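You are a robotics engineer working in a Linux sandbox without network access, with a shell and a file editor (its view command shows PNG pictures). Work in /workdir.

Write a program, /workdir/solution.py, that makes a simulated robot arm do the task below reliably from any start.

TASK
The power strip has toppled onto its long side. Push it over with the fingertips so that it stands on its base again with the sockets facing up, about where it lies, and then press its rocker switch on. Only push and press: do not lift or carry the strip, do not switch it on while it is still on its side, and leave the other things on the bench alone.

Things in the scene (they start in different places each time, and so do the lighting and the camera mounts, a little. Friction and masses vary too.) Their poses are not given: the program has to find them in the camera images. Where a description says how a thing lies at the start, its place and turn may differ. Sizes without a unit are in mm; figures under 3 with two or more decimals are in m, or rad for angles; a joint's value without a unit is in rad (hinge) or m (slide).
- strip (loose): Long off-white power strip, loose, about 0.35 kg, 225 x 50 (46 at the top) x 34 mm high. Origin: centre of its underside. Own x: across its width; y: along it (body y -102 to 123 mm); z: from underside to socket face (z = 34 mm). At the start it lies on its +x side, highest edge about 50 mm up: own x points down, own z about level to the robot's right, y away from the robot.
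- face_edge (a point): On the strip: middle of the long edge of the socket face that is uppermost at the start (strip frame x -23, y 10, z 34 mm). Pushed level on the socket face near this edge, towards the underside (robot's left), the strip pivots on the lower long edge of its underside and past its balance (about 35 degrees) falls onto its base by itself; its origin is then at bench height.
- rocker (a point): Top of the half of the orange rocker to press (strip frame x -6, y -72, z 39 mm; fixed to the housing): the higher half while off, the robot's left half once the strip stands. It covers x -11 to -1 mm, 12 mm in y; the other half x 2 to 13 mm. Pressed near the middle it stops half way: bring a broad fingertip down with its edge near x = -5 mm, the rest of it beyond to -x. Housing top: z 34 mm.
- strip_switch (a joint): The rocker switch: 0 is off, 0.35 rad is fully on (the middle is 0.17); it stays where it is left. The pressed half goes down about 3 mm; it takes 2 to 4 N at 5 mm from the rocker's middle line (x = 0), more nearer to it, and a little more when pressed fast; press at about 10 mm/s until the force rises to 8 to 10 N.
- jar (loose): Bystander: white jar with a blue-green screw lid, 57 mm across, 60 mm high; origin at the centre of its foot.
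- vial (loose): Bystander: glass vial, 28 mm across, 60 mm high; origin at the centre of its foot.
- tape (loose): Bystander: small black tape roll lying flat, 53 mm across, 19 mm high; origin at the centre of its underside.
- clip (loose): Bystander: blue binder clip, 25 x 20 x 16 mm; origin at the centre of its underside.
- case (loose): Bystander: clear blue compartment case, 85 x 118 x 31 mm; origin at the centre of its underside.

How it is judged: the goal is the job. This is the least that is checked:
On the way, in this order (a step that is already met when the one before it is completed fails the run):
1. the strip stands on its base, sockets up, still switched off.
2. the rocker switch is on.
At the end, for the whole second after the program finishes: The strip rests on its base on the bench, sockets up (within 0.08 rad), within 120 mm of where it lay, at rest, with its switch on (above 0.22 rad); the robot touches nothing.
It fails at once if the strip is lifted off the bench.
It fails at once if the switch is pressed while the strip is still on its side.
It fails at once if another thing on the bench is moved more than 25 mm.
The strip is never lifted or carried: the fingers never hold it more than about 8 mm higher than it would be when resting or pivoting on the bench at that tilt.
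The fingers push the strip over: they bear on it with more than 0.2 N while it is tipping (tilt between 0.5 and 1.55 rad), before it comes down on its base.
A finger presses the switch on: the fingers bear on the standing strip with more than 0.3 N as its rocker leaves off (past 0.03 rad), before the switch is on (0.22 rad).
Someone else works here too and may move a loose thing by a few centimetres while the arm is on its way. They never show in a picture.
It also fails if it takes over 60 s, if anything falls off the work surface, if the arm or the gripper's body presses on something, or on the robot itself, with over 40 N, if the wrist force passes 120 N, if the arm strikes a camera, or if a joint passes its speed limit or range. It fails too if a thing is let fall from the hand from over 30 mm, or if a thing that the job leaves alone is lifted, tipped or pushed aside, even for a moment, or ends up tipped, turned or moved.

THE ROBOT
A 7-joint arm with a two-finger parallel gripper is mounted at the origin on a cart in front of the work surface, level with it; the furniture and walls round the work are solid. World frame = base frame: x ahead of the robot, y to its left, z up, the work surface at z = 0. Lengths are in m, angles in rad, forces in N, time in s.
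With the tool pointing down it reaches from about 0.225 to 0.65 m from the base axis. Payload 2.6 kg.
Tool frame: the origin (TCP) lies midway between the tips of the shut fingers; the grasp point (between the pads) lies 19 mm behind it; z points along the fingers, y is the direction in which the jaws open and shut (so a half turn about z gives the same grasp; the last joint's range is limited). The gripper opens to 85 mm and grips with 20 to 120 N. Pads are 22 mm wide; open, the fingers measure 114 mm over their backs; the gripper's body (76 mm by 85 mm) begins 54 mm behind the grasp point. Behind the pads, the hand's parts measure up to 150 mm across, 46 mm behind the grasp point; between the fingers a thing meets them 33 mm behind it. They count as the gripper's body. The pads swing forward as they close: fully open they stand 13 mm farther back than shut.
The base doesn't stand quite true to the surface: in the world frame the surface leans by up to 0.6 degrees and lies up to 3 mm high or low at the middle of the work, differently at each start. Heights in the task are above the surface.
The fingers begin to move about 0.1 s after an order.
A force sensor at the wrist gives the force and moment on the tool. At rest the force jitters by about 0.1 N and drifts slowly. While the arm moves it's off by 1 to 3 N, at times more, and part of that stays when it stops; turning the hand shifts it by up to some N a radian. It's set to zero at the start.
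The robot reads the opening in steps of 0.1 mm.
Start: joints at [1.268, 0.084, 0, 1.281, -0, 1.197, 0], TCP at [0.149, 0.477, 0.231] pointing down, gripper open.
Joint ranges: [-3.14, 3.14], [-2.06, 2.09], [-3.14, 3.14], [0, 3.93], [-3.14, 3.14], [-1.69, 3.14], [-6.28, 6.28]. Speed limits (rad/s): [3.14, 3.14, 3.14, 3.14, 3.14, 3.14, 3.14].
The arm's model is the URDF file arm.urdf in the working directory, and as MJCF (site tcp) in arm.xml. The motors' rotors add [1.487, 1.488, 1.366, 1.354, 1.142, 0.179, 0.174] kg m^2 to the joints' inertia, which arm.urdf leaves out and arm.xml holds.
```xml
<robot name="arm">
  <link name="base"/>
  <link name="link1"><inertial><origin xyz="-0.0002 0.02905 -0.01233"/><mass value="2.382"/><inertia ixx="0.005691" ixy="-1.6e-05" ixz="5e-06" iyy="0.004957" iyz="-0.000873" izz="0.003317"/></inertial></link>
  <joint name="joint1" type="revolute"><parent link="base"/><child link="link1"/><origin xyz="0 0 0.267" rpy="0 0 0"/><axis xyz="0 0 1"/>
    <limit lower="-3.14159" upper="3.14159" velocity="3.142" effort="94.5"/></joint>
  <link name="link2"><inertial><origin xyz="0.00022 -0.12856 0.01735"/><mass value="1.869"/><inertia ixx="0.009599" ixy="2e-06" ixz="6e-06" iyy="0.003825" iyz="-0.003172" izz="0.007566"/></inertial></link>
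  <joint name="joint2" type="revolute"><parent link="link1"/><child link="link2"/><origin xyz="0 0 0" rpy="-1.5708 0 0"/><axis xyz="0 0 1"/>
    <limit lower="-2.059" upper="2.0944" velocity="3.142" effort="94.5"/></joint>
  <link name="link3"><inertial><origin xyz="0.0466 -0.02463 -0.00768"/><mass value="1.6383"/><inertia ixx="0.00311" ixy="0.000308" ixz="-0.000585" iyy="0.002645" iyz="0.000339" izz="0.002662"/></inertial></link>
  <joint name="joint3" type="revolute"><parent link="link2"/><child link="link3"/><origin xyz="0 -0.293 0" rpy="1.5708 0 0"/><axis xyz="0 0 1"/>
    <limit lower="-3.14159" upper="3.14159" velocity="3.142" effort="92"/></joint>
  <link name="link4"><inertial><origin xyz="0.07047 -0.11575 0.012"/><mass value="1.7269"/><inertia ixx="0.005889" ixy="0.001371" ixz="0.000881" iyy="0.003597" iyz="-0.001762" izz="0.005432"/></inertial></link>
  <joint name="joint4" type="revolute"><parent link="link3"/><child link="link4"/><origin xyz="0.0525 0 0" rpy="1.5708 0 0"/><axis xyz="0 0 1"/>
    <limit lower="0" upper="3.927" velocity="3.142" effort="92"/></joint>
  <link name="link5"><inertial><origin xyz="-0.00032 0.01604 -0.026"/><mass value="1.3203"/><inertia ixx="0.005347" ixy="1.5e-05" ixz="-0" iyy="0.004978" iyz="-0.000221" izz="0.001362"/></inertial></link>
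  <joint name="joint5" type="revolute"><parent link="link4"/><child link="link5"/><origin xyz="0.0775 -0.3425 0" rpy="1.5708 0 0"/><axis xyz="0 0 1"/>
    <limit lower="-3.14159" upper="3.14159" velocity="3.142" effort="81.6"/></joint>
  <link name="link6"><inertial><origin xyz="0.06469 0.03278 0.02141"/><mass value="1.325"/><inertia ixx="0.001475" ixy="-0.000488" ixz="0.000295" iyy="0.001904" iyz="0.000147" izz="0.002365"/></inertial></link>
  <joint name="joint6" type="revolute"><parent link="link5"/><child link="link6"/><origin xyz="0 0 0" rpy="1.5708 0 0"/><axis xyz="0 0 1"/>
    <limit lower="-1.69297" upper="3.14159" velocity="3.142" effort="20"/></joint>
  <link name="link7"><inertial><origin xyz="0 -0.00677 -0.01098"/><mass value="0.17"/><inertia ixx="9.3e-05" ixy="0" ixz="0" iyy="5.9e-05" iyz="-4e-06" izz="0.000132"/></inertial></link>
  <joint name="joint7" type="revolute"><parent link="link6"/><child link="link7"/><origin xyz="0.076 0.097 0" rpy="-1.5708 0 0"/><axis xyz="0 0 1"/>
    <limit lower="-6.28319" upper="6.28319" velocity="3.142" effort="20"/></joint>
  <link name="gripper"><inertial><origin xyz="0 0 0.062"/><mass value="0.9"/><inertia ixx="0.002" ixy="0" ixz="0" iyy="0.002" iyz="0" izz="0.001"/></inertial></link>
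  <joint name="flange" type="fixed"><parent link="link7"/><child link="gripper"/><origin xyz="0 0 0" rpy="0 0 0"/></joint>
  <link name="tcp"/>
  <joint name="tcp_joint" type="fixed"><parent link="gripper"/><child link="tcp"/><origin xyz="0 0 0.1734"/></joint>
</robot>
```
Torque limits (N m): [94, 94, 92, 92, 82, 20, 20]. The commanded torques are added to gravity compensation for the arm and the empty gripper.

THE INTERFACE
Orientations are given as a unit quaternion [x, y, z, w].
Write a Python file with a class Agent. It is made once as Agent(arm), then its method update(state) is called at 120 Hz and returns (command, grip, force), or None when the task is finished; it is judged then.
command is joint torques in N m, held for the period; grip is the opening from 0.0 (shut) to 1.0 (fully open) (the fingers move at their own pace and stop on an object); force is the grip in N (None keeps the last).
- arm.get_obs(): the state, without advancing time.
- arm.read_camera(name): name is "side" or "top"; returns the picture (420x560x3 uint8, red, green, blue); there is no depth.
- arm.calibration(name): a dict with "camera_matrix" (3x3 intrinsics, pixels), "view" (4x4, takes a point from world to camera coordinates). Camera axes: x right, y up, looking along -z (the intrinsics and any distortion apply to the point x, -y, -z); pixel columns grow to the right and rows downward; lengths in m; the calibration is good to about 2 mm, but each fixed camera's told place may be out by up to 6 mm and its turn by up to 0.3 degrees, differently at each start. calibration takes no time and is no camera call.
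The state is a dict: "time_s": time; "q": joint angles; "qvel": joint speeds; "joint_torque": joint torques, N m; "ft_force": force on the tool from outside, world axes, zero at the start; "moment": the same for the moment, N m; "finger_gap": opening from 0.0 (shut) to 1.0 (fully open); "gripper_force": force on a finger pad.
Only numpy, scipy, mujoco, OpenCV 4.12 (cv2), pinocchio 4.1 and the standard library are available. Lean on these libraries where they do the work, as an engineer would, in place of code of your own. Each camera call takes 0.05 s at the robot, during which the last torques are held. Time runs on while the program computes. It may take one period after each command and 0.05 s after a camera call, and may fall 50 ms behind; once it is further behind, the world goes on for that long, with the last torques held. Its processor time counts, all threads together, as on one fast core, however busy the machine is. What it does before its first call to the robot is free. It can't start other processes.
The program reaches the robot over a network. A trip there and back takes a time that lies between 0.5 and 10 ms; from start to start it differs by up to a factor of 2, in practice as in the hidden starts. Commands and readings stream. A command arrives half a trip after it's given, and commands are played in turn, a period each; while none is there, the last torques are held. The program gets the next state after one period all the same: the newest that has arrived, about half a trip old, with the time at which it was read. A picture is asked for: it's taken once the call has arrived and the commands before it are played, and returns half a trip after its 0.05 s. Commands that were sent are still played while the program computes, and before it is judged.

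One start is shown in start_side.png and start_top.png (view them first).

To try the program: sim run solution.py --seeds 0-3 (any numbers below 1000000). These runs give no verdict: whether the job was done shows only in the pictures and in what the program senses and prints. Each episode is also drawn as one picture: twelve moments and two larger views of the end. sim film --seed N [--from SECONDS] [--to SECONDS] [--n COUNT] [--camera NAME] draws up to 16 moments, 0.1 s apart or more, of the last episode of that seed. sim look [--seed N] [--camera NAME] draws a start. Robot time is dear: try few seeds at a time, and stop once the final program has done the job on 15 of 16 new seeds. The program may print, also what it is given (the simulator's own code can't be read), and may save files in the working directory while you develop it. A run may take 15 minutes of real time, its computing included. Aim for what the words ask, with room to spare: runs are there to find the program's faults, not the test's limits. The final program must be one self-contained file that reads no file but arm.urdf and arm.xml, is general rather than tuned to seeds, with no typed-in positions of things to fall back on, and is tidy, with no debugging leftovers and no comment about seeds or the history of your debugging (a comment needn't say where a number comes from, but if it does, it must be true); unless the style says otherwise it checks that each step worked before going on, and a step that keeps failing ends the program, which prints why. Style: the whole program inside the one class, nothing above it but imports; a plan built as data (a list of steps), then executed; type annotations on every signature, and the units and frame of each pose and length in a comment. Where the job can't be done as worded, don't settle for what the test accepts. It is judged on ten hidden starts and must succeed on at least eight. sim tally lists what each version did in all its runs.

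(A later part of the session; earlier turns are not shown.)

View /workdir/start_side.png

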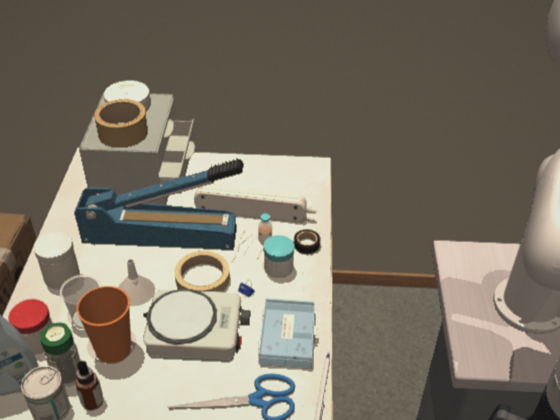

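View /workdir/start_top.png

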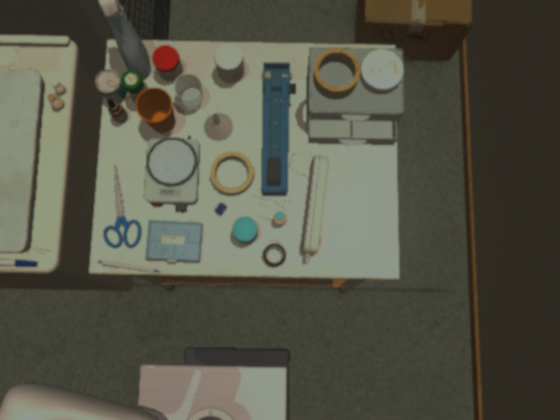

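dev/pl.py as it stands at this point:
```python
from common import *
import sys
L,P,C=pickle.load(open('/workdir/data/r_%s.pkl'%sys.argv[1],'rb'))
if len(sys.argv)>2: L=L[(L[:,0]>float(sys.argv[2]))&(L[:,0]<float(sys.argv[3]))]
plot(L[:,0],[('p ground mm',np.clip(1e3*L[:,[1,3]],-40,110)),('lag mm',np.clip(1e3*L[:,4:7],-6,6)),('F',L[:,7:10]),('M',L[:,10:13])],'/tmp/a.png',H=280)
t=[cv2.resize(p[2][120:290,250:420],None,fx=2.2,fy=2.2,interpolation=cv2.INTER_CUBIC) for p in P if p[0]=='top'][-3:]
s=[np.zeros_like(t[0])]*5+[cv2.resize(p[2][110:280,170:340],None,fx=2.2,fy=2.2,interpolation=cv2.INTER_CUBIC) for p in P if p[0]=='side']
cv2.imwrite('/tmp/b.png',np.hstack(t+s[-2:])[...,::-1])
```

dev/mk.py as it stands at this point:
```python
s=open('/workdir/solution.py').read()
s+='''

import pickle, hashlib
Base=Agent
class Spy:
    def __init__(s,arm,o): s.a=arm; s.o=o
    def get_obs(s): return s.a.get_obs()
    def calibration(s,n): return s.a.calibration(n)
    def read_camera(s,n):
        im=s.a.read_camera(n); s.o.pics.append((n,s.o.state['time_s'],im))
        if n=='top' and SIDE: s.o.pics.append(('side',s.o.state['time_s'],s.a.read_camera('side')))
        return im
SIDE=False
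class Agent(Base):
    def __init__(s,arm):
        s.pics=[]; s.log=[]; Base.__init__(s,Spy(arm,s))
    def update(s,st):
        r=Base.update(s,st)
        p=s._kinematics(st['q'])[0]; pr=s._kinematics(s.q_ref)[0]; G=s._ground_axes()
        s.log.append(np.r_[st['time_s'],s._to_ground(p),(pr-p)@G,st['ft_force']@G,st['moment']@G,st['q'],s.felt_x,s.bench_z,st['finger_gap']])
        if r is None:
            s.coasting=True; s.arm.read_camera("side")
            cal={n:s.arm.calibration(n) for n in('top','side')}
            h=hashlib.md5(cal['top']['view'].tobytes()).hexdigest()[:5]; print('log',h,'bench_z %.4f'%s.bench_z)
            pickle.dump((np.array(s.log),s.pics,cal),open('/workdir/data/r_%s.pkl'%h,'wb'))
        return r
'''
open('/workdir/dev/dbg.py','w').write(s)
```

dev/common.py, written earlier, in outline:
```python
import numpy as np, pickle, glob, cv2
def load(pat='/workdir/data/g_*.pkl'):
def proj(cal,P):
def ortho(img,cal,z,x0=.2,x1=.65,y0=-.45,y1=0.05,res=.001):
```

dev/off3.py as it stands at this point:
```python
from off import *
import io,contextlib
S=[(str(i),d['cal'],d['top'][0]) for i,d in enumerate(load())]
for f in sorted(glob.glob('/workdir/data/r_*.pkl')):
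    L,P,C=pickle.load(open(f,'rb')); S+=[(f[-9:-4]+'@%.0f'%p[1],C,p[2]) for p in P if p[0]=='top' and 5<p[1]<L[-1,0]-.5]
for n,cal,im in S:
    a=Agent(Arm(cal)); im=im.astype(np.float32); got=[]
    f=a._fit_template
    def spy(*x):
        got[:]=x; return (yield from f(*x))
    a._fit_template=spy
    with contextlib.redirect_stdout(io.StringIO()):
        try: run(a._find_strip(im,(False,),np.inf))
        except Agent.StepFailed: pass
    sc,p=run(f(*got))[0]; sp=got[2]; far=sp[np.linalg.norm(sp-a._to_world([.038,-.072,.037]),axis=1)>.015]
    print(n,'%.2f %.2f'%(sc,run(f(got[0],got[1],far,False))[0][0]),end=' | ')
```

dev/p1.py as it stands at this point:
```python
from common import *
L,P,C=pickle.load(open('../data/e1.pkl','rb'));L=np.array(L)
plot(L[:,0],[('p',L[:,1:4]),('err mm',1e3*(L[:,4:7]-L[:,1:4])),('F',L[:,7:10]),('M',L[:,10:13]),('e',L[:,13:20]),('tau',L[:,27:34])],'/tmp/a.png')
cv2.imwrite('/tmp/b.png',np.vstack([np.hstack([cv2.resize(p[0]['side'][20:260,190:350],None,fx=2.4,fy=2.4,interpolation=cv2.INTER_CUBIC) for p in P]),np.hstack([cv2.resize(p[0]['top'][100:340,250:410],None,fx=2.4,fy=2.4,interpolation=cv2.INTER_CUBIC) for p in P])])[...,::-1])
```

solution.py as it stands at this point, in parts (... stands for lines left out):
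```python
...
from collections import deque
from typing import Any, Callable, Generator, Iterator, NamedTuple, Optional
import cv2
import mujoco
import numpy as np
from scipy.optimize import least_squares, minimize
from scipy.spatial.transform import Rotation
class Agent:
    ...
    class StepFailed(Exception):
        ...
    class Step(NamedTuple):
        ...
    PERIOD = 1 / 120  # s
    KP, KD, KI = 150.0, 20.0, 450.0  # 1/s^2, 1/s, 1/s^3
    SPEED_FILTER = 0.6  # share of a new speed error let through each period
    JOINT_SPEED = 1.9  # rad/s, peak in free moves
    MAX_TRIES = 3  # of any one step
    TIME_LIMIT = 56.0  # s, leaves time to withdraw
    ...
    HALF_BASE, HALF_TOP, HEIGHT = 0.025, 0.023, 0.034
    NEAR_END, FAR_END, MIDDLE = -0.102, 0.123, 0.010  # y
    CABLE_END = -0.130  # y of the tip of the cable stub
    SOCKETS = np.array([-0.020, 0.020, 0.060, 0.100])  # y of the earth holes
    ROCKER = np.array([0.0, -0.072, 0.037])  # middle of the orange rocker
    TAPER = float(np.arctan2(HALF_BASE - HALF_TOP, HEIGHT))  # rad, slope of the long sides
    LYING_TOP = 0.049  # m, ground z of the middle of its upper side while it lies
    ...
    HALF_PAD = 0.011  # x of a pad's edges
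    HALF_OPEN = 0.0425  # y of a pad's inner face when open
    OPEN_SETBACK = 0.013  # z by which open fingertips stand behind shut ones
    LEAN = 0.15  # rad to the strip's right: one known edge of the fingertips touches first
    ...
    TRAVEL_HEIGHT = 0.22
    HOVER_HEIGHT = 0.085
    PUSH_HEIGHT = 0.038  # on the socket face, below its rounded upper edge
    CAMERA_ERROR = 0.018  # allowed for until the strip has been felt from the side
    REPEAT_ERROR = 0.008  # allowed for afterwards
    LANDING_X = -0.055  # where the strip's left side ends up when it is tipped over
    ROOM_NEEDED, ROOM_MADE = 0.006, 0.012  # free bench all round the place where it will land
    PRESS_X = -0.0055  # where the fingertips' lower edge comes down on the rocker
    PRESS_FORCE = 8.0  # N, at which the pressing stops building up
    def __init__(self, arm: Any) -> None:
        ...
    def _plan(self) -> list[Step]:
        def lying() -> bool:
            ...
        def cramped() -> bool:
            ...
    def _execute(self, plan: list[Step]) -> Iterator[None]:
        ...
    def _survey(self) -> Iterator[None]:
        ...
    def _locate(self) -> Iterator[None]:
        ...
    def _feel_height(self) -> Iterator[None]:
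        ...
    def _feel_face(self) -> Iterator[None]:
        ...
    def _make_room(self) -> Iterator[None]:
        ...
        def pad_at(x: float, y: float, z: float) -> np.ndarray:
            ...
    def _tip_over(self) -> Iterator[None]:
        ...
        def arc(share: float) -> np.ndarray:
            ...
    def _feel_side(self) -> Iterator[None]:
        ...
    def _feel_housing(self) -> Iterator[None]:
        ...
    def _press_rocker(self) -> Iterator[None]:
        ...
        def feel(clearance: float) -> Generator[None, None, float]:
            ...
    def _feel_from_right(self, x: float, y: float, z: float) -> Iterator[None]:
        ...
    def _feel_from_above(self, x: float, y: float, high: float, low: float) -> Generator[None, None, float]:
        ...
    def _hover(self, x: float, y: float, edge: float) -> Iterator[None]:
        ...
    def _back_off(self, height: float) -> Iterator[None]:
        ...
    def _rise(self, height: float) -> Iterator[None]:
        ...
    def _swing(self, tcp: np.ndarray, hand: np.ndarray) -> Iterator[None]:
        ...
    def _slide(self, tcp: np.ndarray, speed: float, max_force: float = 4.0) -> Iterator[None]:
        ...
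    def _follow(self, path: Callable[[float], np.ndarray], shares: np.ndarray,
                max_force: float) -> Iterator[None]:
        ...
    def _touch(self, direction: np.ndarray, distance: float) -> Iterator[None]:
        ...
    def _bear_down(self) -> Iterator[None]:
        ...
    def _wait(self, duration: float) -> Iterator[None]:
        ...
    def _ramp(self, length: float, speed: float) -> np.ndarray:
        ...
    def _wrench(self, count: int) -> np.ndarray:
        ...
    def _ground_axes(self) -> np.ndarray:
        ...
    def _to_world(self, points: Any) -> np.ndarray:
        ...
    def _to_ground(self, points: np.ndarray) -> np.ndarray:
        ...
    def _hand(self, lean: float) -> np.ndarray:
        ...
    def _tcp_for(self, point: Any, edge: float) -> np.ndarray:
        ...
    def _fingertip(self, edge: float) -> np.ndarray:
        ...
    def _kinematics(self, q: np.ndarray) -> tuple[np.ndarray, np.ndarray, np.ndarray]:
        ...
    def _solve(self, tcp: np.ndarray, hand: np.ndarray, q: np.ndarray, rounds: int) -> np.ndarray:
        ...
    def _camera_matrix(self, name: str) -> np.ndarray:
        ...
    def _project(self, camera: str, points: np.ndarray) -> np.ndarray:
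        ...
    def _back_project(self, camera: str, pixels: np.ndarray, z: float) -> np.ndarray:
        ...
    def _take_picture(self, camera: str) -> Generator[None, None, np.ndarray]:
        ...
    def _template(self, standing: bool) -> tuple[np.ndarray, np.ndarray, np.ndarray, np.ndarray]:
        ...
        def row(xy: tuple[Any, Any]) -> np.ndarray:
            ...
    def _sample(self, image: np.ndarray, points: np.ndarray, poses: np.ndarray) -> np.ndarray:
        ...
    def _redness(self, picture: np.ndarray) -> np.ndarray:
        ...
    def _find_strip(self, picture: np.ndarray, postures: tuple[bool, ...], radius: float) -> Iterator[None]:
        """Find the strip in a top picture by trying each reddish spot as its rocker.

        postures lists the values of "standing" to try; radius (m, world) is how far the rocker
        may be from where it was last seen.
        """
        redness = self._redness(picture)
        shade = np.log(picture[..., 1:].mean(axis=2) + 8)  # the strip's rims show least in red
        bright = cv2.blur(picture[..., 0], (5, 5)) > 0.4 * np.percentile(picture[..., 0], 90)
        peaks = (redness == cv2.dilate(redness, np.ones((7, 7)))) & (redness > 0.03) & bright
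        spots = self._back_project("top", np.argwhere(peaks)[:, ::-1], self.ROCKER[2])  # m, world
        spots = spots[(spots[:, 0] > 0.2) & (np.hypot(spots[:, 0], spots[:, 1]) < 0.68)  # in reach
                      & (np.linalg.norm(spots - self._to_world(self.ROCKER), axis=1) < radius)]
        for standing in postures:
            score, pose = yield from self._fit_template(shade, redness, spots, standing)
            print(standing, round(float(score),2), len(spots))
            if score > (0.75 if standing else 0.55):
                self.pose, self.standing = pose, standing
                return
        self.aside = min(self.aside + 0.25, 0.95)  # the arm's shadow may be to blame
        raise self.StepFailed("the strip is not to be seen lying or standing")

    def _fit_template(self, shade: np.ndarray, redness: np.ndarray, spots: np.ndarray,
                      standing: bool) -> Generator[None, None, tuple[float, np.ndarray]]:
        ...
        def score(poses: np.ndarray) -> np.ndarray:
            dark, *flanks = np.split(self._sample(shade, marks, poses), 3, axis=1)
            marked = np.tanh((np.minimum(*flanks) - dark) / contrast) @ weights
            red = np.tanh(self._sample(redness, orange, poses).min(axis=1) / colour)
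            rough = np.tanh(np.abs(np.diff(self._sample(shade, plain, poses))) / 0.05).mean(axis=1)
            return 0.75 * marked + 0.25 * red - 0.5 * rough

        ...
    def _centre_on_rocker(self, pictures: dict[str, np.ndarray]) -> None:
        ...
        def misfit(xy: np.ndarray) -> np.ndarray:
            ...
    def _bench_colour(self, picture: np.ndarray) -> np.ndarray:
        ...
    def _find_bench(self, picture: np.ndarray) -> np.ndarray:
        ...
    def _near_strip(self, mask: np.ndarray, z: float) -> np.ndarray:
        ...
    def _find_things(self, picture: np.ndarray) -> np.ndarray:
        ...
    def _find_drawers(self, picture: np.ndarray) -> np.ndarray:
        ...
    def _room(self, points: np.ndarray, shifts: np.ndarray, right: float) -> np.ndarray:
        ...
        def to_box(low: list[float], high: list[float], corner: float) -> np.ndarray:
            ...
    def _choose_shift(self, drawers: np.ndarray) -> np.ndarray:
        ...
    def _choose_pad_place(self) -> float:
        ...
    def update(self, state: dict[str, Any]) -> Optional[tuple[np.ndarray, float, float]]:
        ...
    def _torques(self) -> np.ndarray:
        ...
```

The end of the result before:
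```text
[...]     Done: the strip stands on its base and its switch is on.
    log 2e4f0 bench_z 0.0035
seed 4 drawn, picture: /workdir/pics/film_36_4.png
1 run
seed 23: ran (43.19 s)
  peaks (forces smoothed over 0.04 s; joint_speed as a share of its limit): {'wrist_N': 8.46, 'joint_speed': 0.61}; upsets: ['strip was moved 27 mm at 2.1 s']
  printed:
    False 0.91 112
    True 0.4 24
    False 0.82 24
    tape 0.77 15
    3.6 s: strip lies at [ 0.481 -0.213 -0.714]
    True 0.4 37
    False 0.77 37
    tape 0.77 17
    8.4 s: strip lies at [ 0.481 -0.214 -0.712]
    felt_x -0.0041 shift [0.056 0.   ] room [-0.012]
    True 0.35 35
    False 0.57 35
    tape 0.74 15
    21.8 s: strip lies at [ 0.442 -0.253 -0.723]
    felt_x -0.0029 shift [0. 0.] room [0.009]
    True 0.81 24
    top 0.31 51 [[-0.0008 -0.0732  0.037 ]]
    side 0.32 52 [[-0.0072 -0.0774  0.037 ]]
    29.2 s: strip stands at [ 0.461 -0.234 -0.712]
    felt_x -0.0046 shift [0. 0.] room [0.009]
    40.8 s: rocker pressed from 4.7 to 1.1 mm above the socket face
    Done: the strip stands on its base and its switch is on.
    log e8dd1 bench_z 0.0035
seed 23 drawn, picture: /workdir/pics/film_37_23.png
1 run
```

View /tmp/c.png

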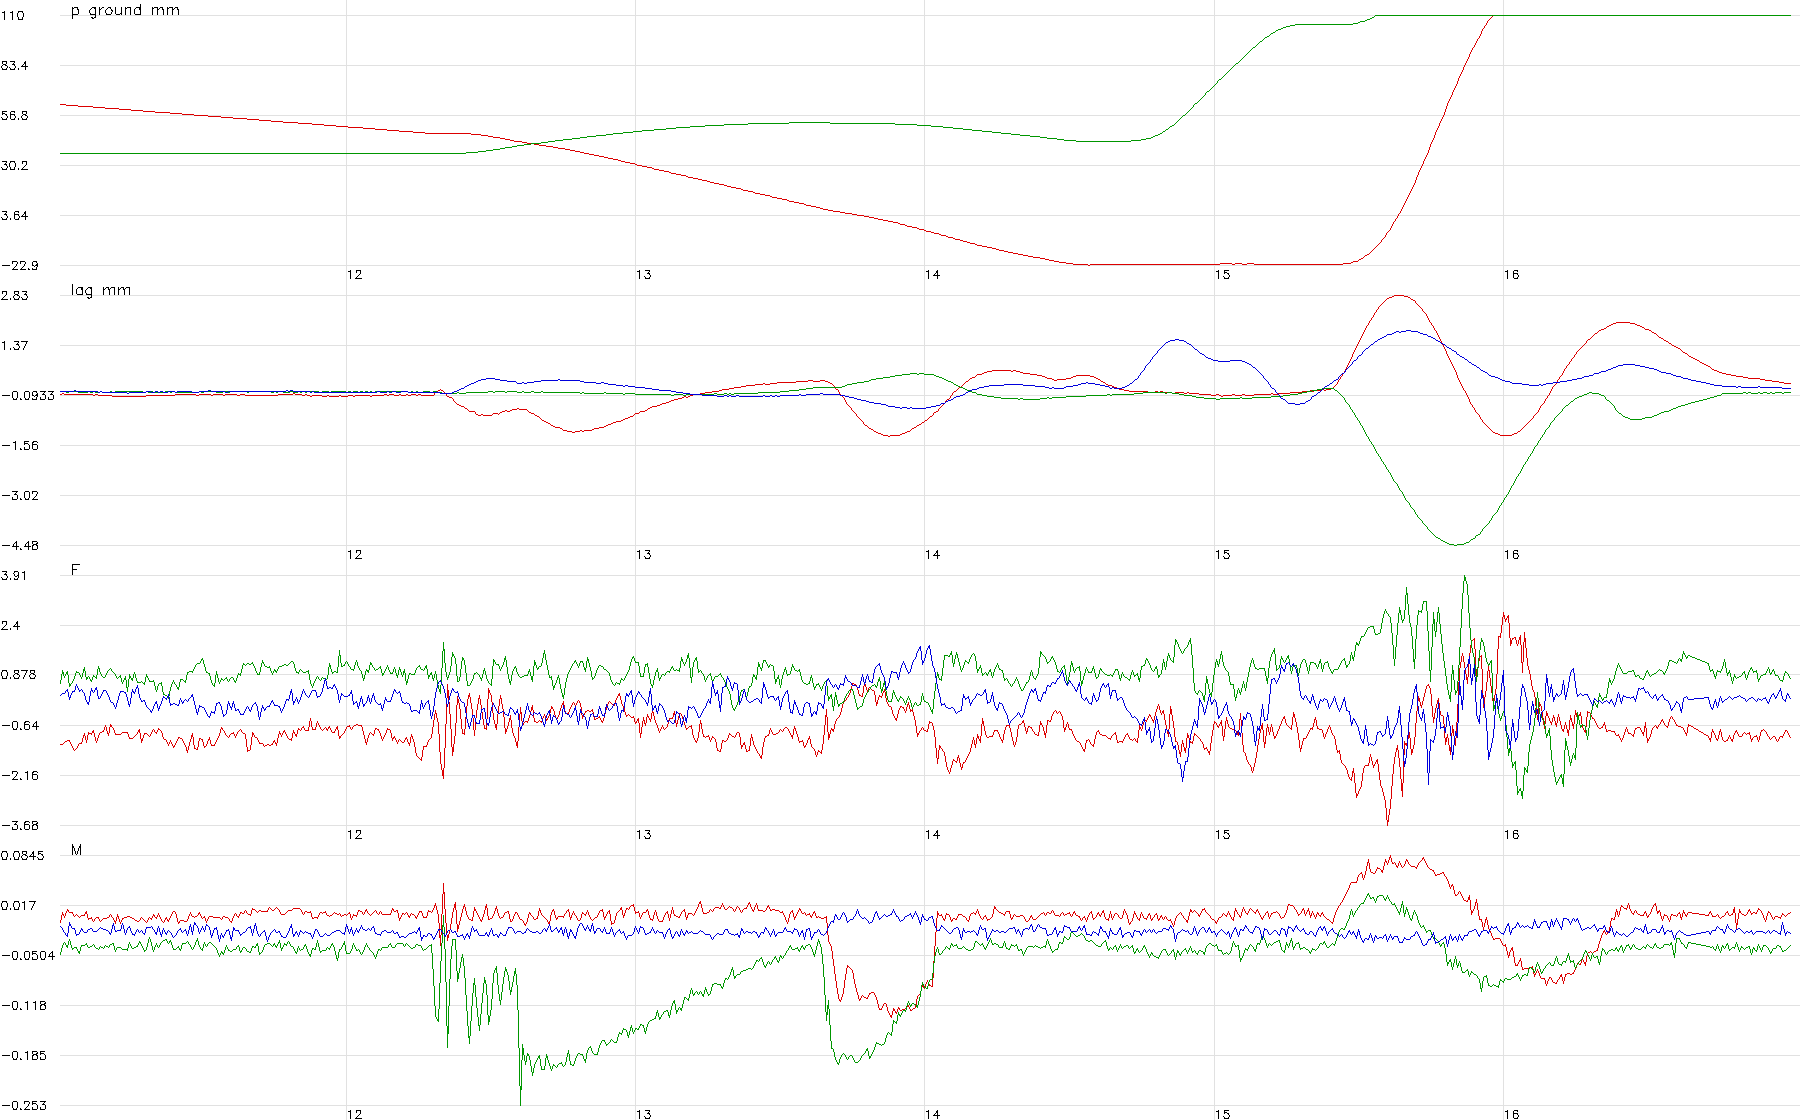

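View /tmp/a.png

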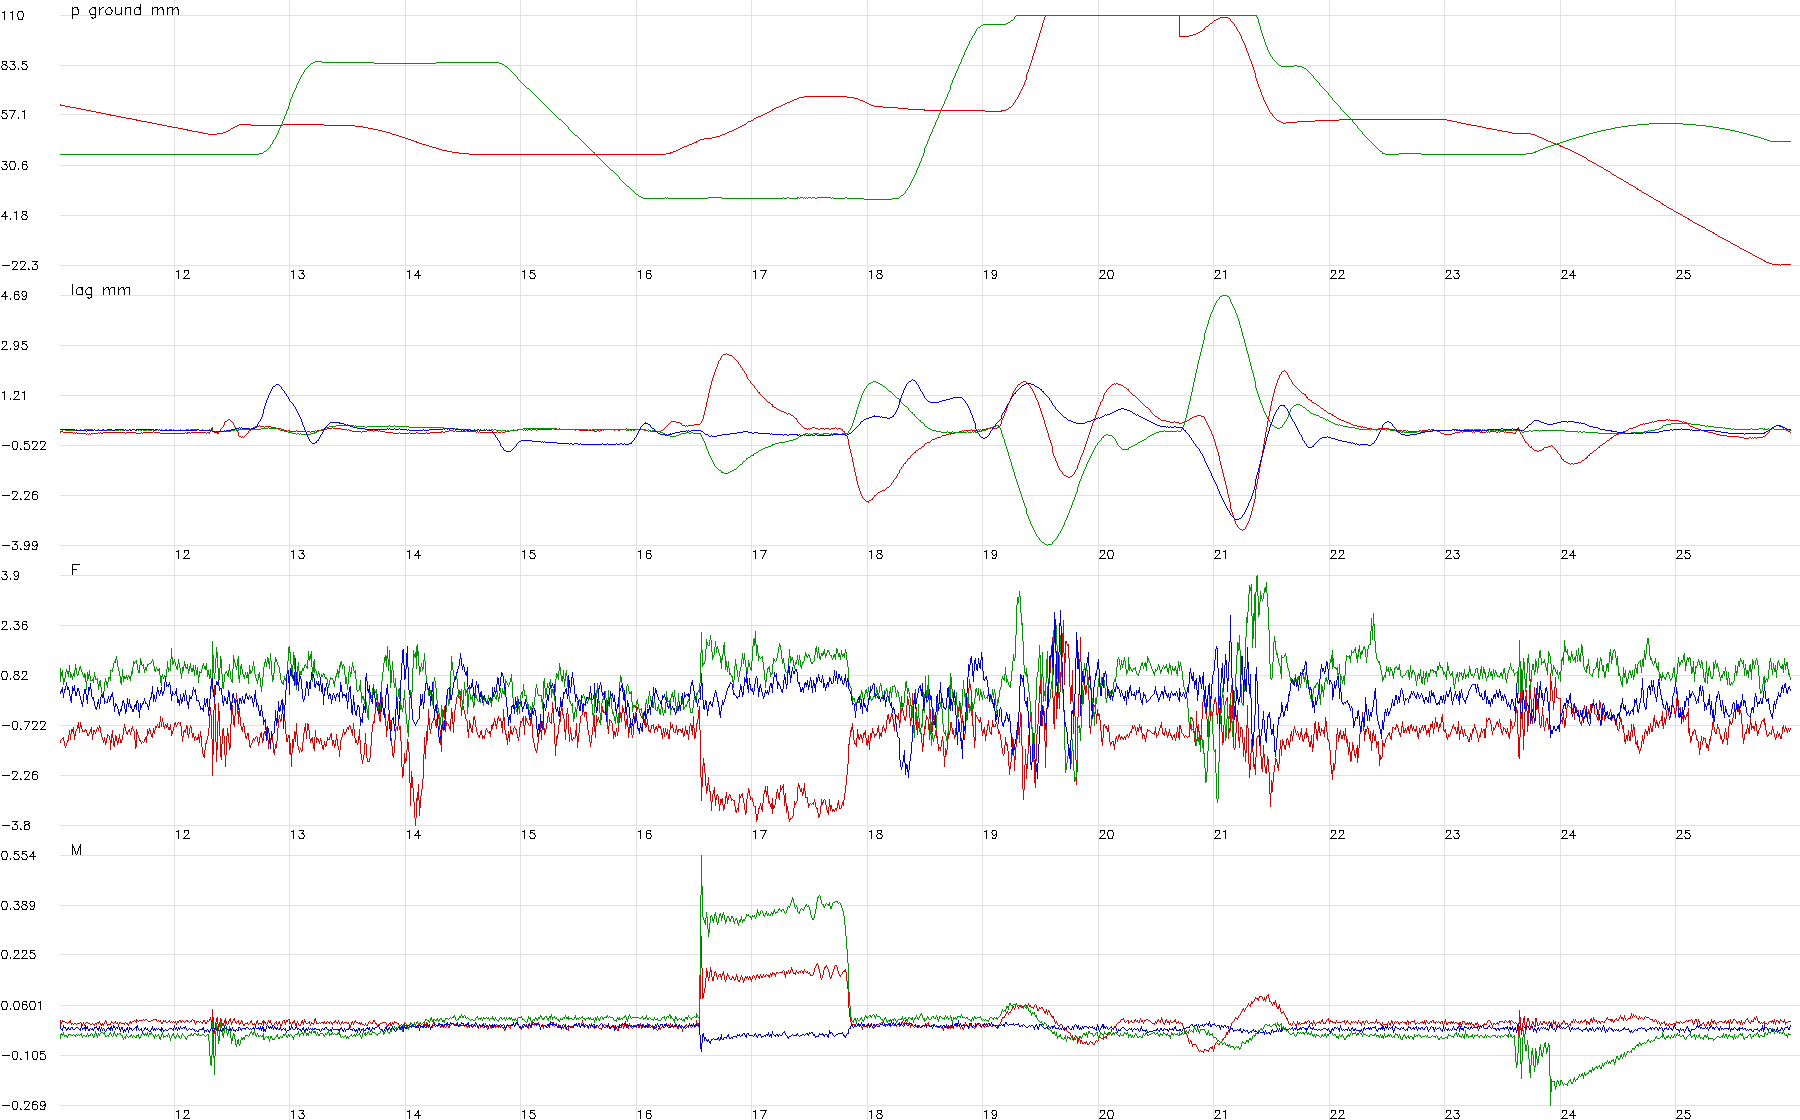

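```bash
cd /workdir/dev; python pl.py e8dd1 11 43; cd ..; sed -i 's|/ 0.05).mean(axis=1)|/ 0.05)|; s|rough = np.tanh(np.abs(np.diff(self._sample(shade, plain, poses))) / 0.05)|rough = np.tanh(np.median(np.abs(np.diff(self._sample(shade, plain, poses))), axis=1) / 0.025)|' solution.py; grep -n "rough =" solution.py; cd dev; python off3.py
```

View /tmp/b.png

```text
536:            rough = np.tanh(np.median(np.abs(np.diff(self._sample(shade, plain, poses))), axis=1) / 0.025)
0 0.88 0.39 | 1 0.94 0.39 | 2 0.87 0.39 | 3 0.93 0.39 | 4 0.96 0.56 | 5 0.92 0.42 | 6 0.89 0.39 | 7 0.95 0.64 | 8 0.82 0.37 | 9 0.92 0.43 | 10 0.86 0.39 | 11 0.84 0.38 | 12 0.81 0.40 | 13 0.94 0.34 | 14 0.67 0.41 | 15 0.95 0.54 | 16 0.92 0.41 | 17 0.87 0.37 | 18 0.86 0.38 | 19 0.90 0.38 | 20 0.84 0.38 | 21 0.92 0.45 | 22 0.93 0.42 | 23 0.88 0.42 | 16613@9 0.96 0.32 | 16613@17 0.33 0.33 | 2e4f0@8 0.91 0.43 | 2e4f0@20 0.89 0.46 | 2e4f0@28 0.42 0.42 | 3df0b@8 0.64 0.40 | 3df0b@20 0.70 0.35 | 3df0b@27 0.45 0.45 | 7dffc@10 0.90 0.37 | 7dffc@24 0.88 0.40 | 7dffc@33 0.42 0.42 | d3a37@8 0.93 0.34 | d3a37@16 0.64 0.34 | e8dd1@8 0.80 0.37 | e8dd1@21 0.62 0.35 | e8dd1@29 0.36 0.36 |
```

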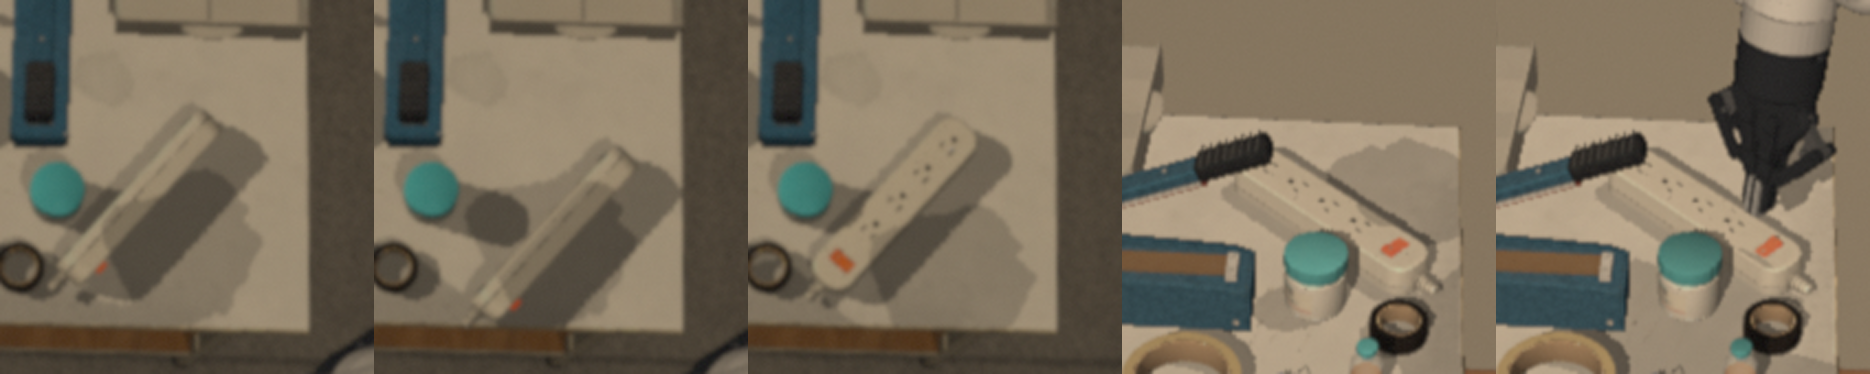

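```bash
cd /workdir; sed -i 's/(0.75 if standing else 0.55)/(0.72 if standing else 0.5)/' solution.py; python dev/mk.py; mkdir -p data/old; mv data/r_* data/old; sim run dev/dbg.py --seeds 100-107 > /tmp/o.txt; python - <<'E'
import re
t=open('/tmp/o.txt').read()
print(re.sub(r'\n    (True|False|tape|top|side|felt|log)',r' | \1',t))
E
cat > dev/df.py <<'E'
from common import *
T=[]
for f in sorted(glob.glob('/workdir/data/r_*.pkl')):
    L,P,C=pickle.load(open(f,'rb')); t=[p[2][110:290,220:420] for p in P if p[0]=='top']; s=[p[2][110:290,160:360] for p in P if p[0]=='side']
    df=np.clip(128+2*(t[-1].astype(int)-t[1]),0,255).astype(np.uint8)
    v=np.hstack([t[1],t[-1],df,s[-1]]).copy(); cv2.putText(v,f[-9:-4],(0,12),0,.45,(255,255,255)); T.append(v)
T+=[0*T[0]]*(len(T)%2)
cv2.imwrite('/tmp/a.png',cv2.resize(np.vstack([np.hstack(T[i:i+2]) for i in range(0,len(T),2)]),None,fx=1.25,fy=1.25,interpolation=cv2.INTER_CUBIC)[...,::-1])
E
cd dev; python df.py
```

View /tmp/a.png

```text
seed 100: ran (25.22 s)
  peaks (forces smoothed over 0.04 s; joint_speed as a share of its limit): {'wrist_N': 15.67, 'joint_speed': 0.62}
  printed: | False 0.95 188 | True 0.4 28 | False 0.93 28 | tape 0.9 22
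    4.0 s: strip lies at [ 0.534 -0.281 -0.776] | True 0.45 24 | False 0.95 24 | tape 0.9 22
    9.2 s: strip lies at [ 0.533 -0.28  -0.777] | felt_x -0.0097 shift [ 0.026 -0.008] room [-0.003]
    18.5 s: 'make room' failed: the hand met something in its way | True 0.43 29 | False 0.39 29
    21.1 s: 'locate again' failed: the strip is not to be seen lying or standing | True 0.41 27 | False 0.36 27
    22.3 s: 'locate again' failed: the strip is not to be seen lying or standing | True 0.38 26 | False 0.29 26
    23.4 s: 'locate again' failed: the strip is not to be seen lying or standing
    Giving up at 'locate again': the strip is not to be seen lying or standing | log 2cf25 bench_z -0.0015
seed 101: ran (42.7 s)
  peaks (forces smoothed over 0.04 s; joint_speed as a share of its limit): {'wrist_N': 8.59, 'joint_speed': 0.62}
  printed: | False 0.91 158 | True 0.45 34 | False 0.9 34 | tape 0.91 24
    3.8 s: strip lies at [ 0.513 -0.223  0.168] | True 0.47 35 | False 0.9 35 | tape 0.91 24
    8.9 s: strip lies at [ 0.513 -0.223  0.167] | felt_x -0.0014 shift [ 0.026 -0.014] room [-0.003] | True 0.49 35 | False 0.87 35 | tape 0.92 23
    21.4 s: strip lies at [ 0.503 -0.251  0.194] | felt_x -0.0011 shift [0. 0.] room [0.021] | True 0.94 24 | top 0.34 48 [[ 0.002  -0.0707  0.037 ]] | side 0.4 36 [[ 0.0027 -0.0689  0.037 ]]
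    29.1 s: strip stands at [ 0.5   -0.223  0.163] | felt_x 0.0011 shift [0. 0.] room [0.021]
    40.3 s: rocker pressed from 4.6 to 1.1 mm above the socket face
    Done: the strip stands on its base and its switch is on. | log 47c39 bench_z -0.0006
seed 102: ran (30.36 s)
  peaks (forces smoothed over 0.04 s; joint_speed as a share of its limit): {'wrist_N': 8.74, 'joint_speed': 0.61}; upsets: ['strip was moved 26 mm at 2.2 s']
  printed: | False 0.92 100 | True 0.27 6 | False 0.92 6 | tape 0.87 22
    3.5 s: strip lies at [ 0.445 -0.281  0.032] | True 0.25 7 | False 0.93 7 | tape 0.87 22
    8.4 s: strip lies at [ 0.443 -0.282  0.033] | felt_x 0.0019 shift [0. 0.] room [0.075] | True 0.93 8 | top 0.32 53 [[-0.001  -0.0718  0.037 ]] | side 0.3 46 [[ 0.0108 -0.0785  0.037 ]]
    16.7 s: strip stands at [ 0.442 -0.252  0.023] | felt_x 0.002 shift [0. 0.] room [0.075]
    27.9 s: rocker pressed from 4.8 to 1.3 mm above the socket face
    Done: the strip stands on its base and its switch is on. | log d23e2 bench_z -0.0019
seed 103: ran (41.63 s)
  peaks (forces smoothed over 0.04 s; joint_speed as a share of its limit): {'wrist_N': 8.5, 'joint_speed': 0.61}; upsets: ['strip was moved 18 mm at 2.3 s']
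  printed: | False 0.94 133 | True 0.31 27 | False 0.95 27 | tape 0.9 21
    3.8 s: strip lies at [ 0.508 -0.319 -0.206] | True 0.24 22 | False 0.95 22 | tape 0.9 22
    8.9 s: strip lies at [ 0.51  -0.32  -0.208] | felt_x 0.0099 shift [ 0.017 -0.009] room [inf] | True 0.25 24 | False 0.95 24 | tape 0.89 20
    20.0 s: strip lies at [ 0.497 -0.335 -0.177] | felt_x 0.0107 shift [0. 0.] room [inf] | True 0.95 11 | top 0.32 51 [[-0.0017 -0.0722  0.037 ]] | side 0.39 36 [[-0.0004 -0.0746  0.037 ]]
    27.7 s: strip stands at [ 0.503 -0.307 -0.178] | felt_x 0.009 shift [0. 0.] room [inf]
    39.2 s: rocker pressed from 4.7 to 1.2 mm above the socket face
    Done: the strip stands on its base and its switch is on. | log 98650 bench_z -0.0011
seed 104: ran (41.51 s)
  peaks (forces smoothed over 0.04 s; joint_speed as a share of its limit): {'wrist_N': 8.32, 'joint_speed': 0.61}
  printed: | False 0.86 129 | True 0.25 12 | False 0.86 12 | tape 0.89 27
    3.6 s: strip lies at [ 0.505 -0.271 -0.084] | True 0.24 11 | False 0.87 11 | tape 0.89 27
    8.6 s: strip lies at [ 0.505 -0.271 -0.082] | felt_x 0.0012 shift [ 0.014 -0.008] room [0.067] | True 0.36 14 | False 0.83 14 | tape 0.89 27
    20.2 s: strip lies at [ 0.497 -0.285 -0.047] | felt_x 0.0014 shift [0. 0.] room [inf] | True 0.93 11 | top 0.32 54 [[ 0.0011 -0.0714  0.037 ]] | side 0.33 44 [[ 0.001  -0.0704  0.037 ]]
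    27.9 s: strip stands at [ 0.501 -0.256 -0.058] | felt_x 0.0012 shift [0. 0.] room [inf]
    39.1 s: rocker pressed from 4.9 to 1.4 mm above the socket face
    Done: the strip stands on its base and its switch is on. | log 04c50 bench_z -0.0008
seed 105: ran (42.19 s)
  peaks (forces smoothed over 0.04 s; joint_speed as a share of its limit): {'wrist_N': 8.29, 'joint_speed': 0.61}; upsets: ['strip was moved 29 mm at 4.2 s']
  printed: | False 0.94 143 | True 0.36 35 | False 0.95 35 | tape 0.91 23
    3.8 s: strip lies at [ 0.501 -0.227 -0.069] | True 0.38 34 | False 0.93 34 | tape 0.91 23
    8.7 s: strip lies at [ 0.523 -0.209 -0.048] | felt_x 0.0069 shift [ 0.047 -0.014] room [-0.011] | True 0.37 35 | False 0.9 35 | tape 0.91 23
    21.2 s: strip lies at [ 0.507 -0.255 -0.051] | felt_x 0.0075 shift [0. 0.] room [0.013] | True 0.94 25 | top 0.32 50 [[-0.0005 -0.071   0.037 ]] | side 0.38 38 [[ 0.0122 -0.0762  0.037 ]]
    28.8 s: strip stands at [ 0.506 -0.227 -0.049] | felt_x 0.008 shift [0. 0.] room [0.013]
    39.8 s: rocker pressed from 4.9 to 1.4 mm above the socket face
    Done: the strip stands on its base and its switch is on. | log 281c3 bench_z 0.0015
seed 106: ran (43.88 s)
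  peaks (forces smoothed over 0.04 s; joint_speed as a share of its limit): {'wrist_N': 8.77, 'joint_speed': 0.61}
  printed: | False 0.94 127 | True 0.24 29 | False 0.76 29 | tape 0.89 22
    3.7 s: strip lies at [ 0.491 -0.229 -0.335] | True 0.23 27 | False 0.87 27 | tape 0.89 20
    8.7 s: strip lies at [ 0.484 -0.226 -0.347] | felt_x -0.0056 shift [0.02 0.  ] room [-0.003] | True 0.27 29 | False 0.85 29 | tape 0.88 19
    21.0 s: strip lies at [ 0.481 -0.246 -0.342] | felt_x -0.0049 shift [0. 0.] room [0.017] | True 0.71 24 | False 0.33 24
    28.4 s: 'tip over' failed: the strip is not to be seen lying or standing | True 0.77 24 | top 0.39 58 [[-0.0017 -0.0715  0.037 ]] | side 0.35 57 [[-0.0074 -0.0688  0.037 ]]
    29.8 s: strip stands at [ 0.492 -0.222 -0.331] | felt_x -0.0074 shift [0. 0.] room [0.017]
    41.4 s: rocker pressed from 4.7 to 1.2 mm above the socket face
    Done: the strip stands on its base and its switch is on. | log 2e267 bench_z -0.0008
seed 107: ran (42.93 s)
  peaks (forces smoothed over 0.04 s; joint_speed as a share of its limit): {'wrist_N': 8.71, 'joint_speed': 0.61}
  printed: | False 0.81 181 | True 0.39 28 | False 0.8 28 | tape 0.91 24
    4.0 s: strip lies at [ 0.489 -0.305  0.367] | True 0.44 25 | False 0.81 25 | tape 0.91 24
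    9.0 s: strip lies at [ 0.489 -0.305  0.366] | felt_x -0.0056 shift [0.023 0.   ] room [-0.009] | True 0.4 32 | False 0.84 32 | tape 0.91 24
    21.7 s: strip lies at [ 0.496 -0.326  0.382] | felt_x -0.0054 shift [0. 0.] room [0.013] | True 0.95 16 | top 0.32 49 [[ 0.0001 -0.0717  0.037 ]] | side 0.36 38 [[-0.0083 -0.0632  0.037 ]]
    29.4 s: strip stands at [ 0.49  -0.298  0.364] | felt_x -0.0043 shift [0. 0.] room [0.013]
    40.5 s: rocker pressed from 5.0 to 1.5 mm above the socket face
    Done: the strip stands on its base and its switch is on. | log e9b5d bench_z 0.0000
seed 100 drawn, picture: /workdir/pics/film_45_100.png
seed 101 drawn, picture: /workdir/pics/film_45_101.png
seed 102 drawn, picture: /workdir/pics/film_45_102.png
seed 103 drawn, picture: /workdir/pics/film_45_103.png
seed 104 drawn, picture: /workdir/pics/film_45_104.png
seed 105 drawn, picture: /workdir/pics/film_45_105.png
seed 106 drawn, picture: /workdir/pics/film_45_106.png
seed 107 drawn, picture: /workdir/pics/film_45_107.png
8 run
```

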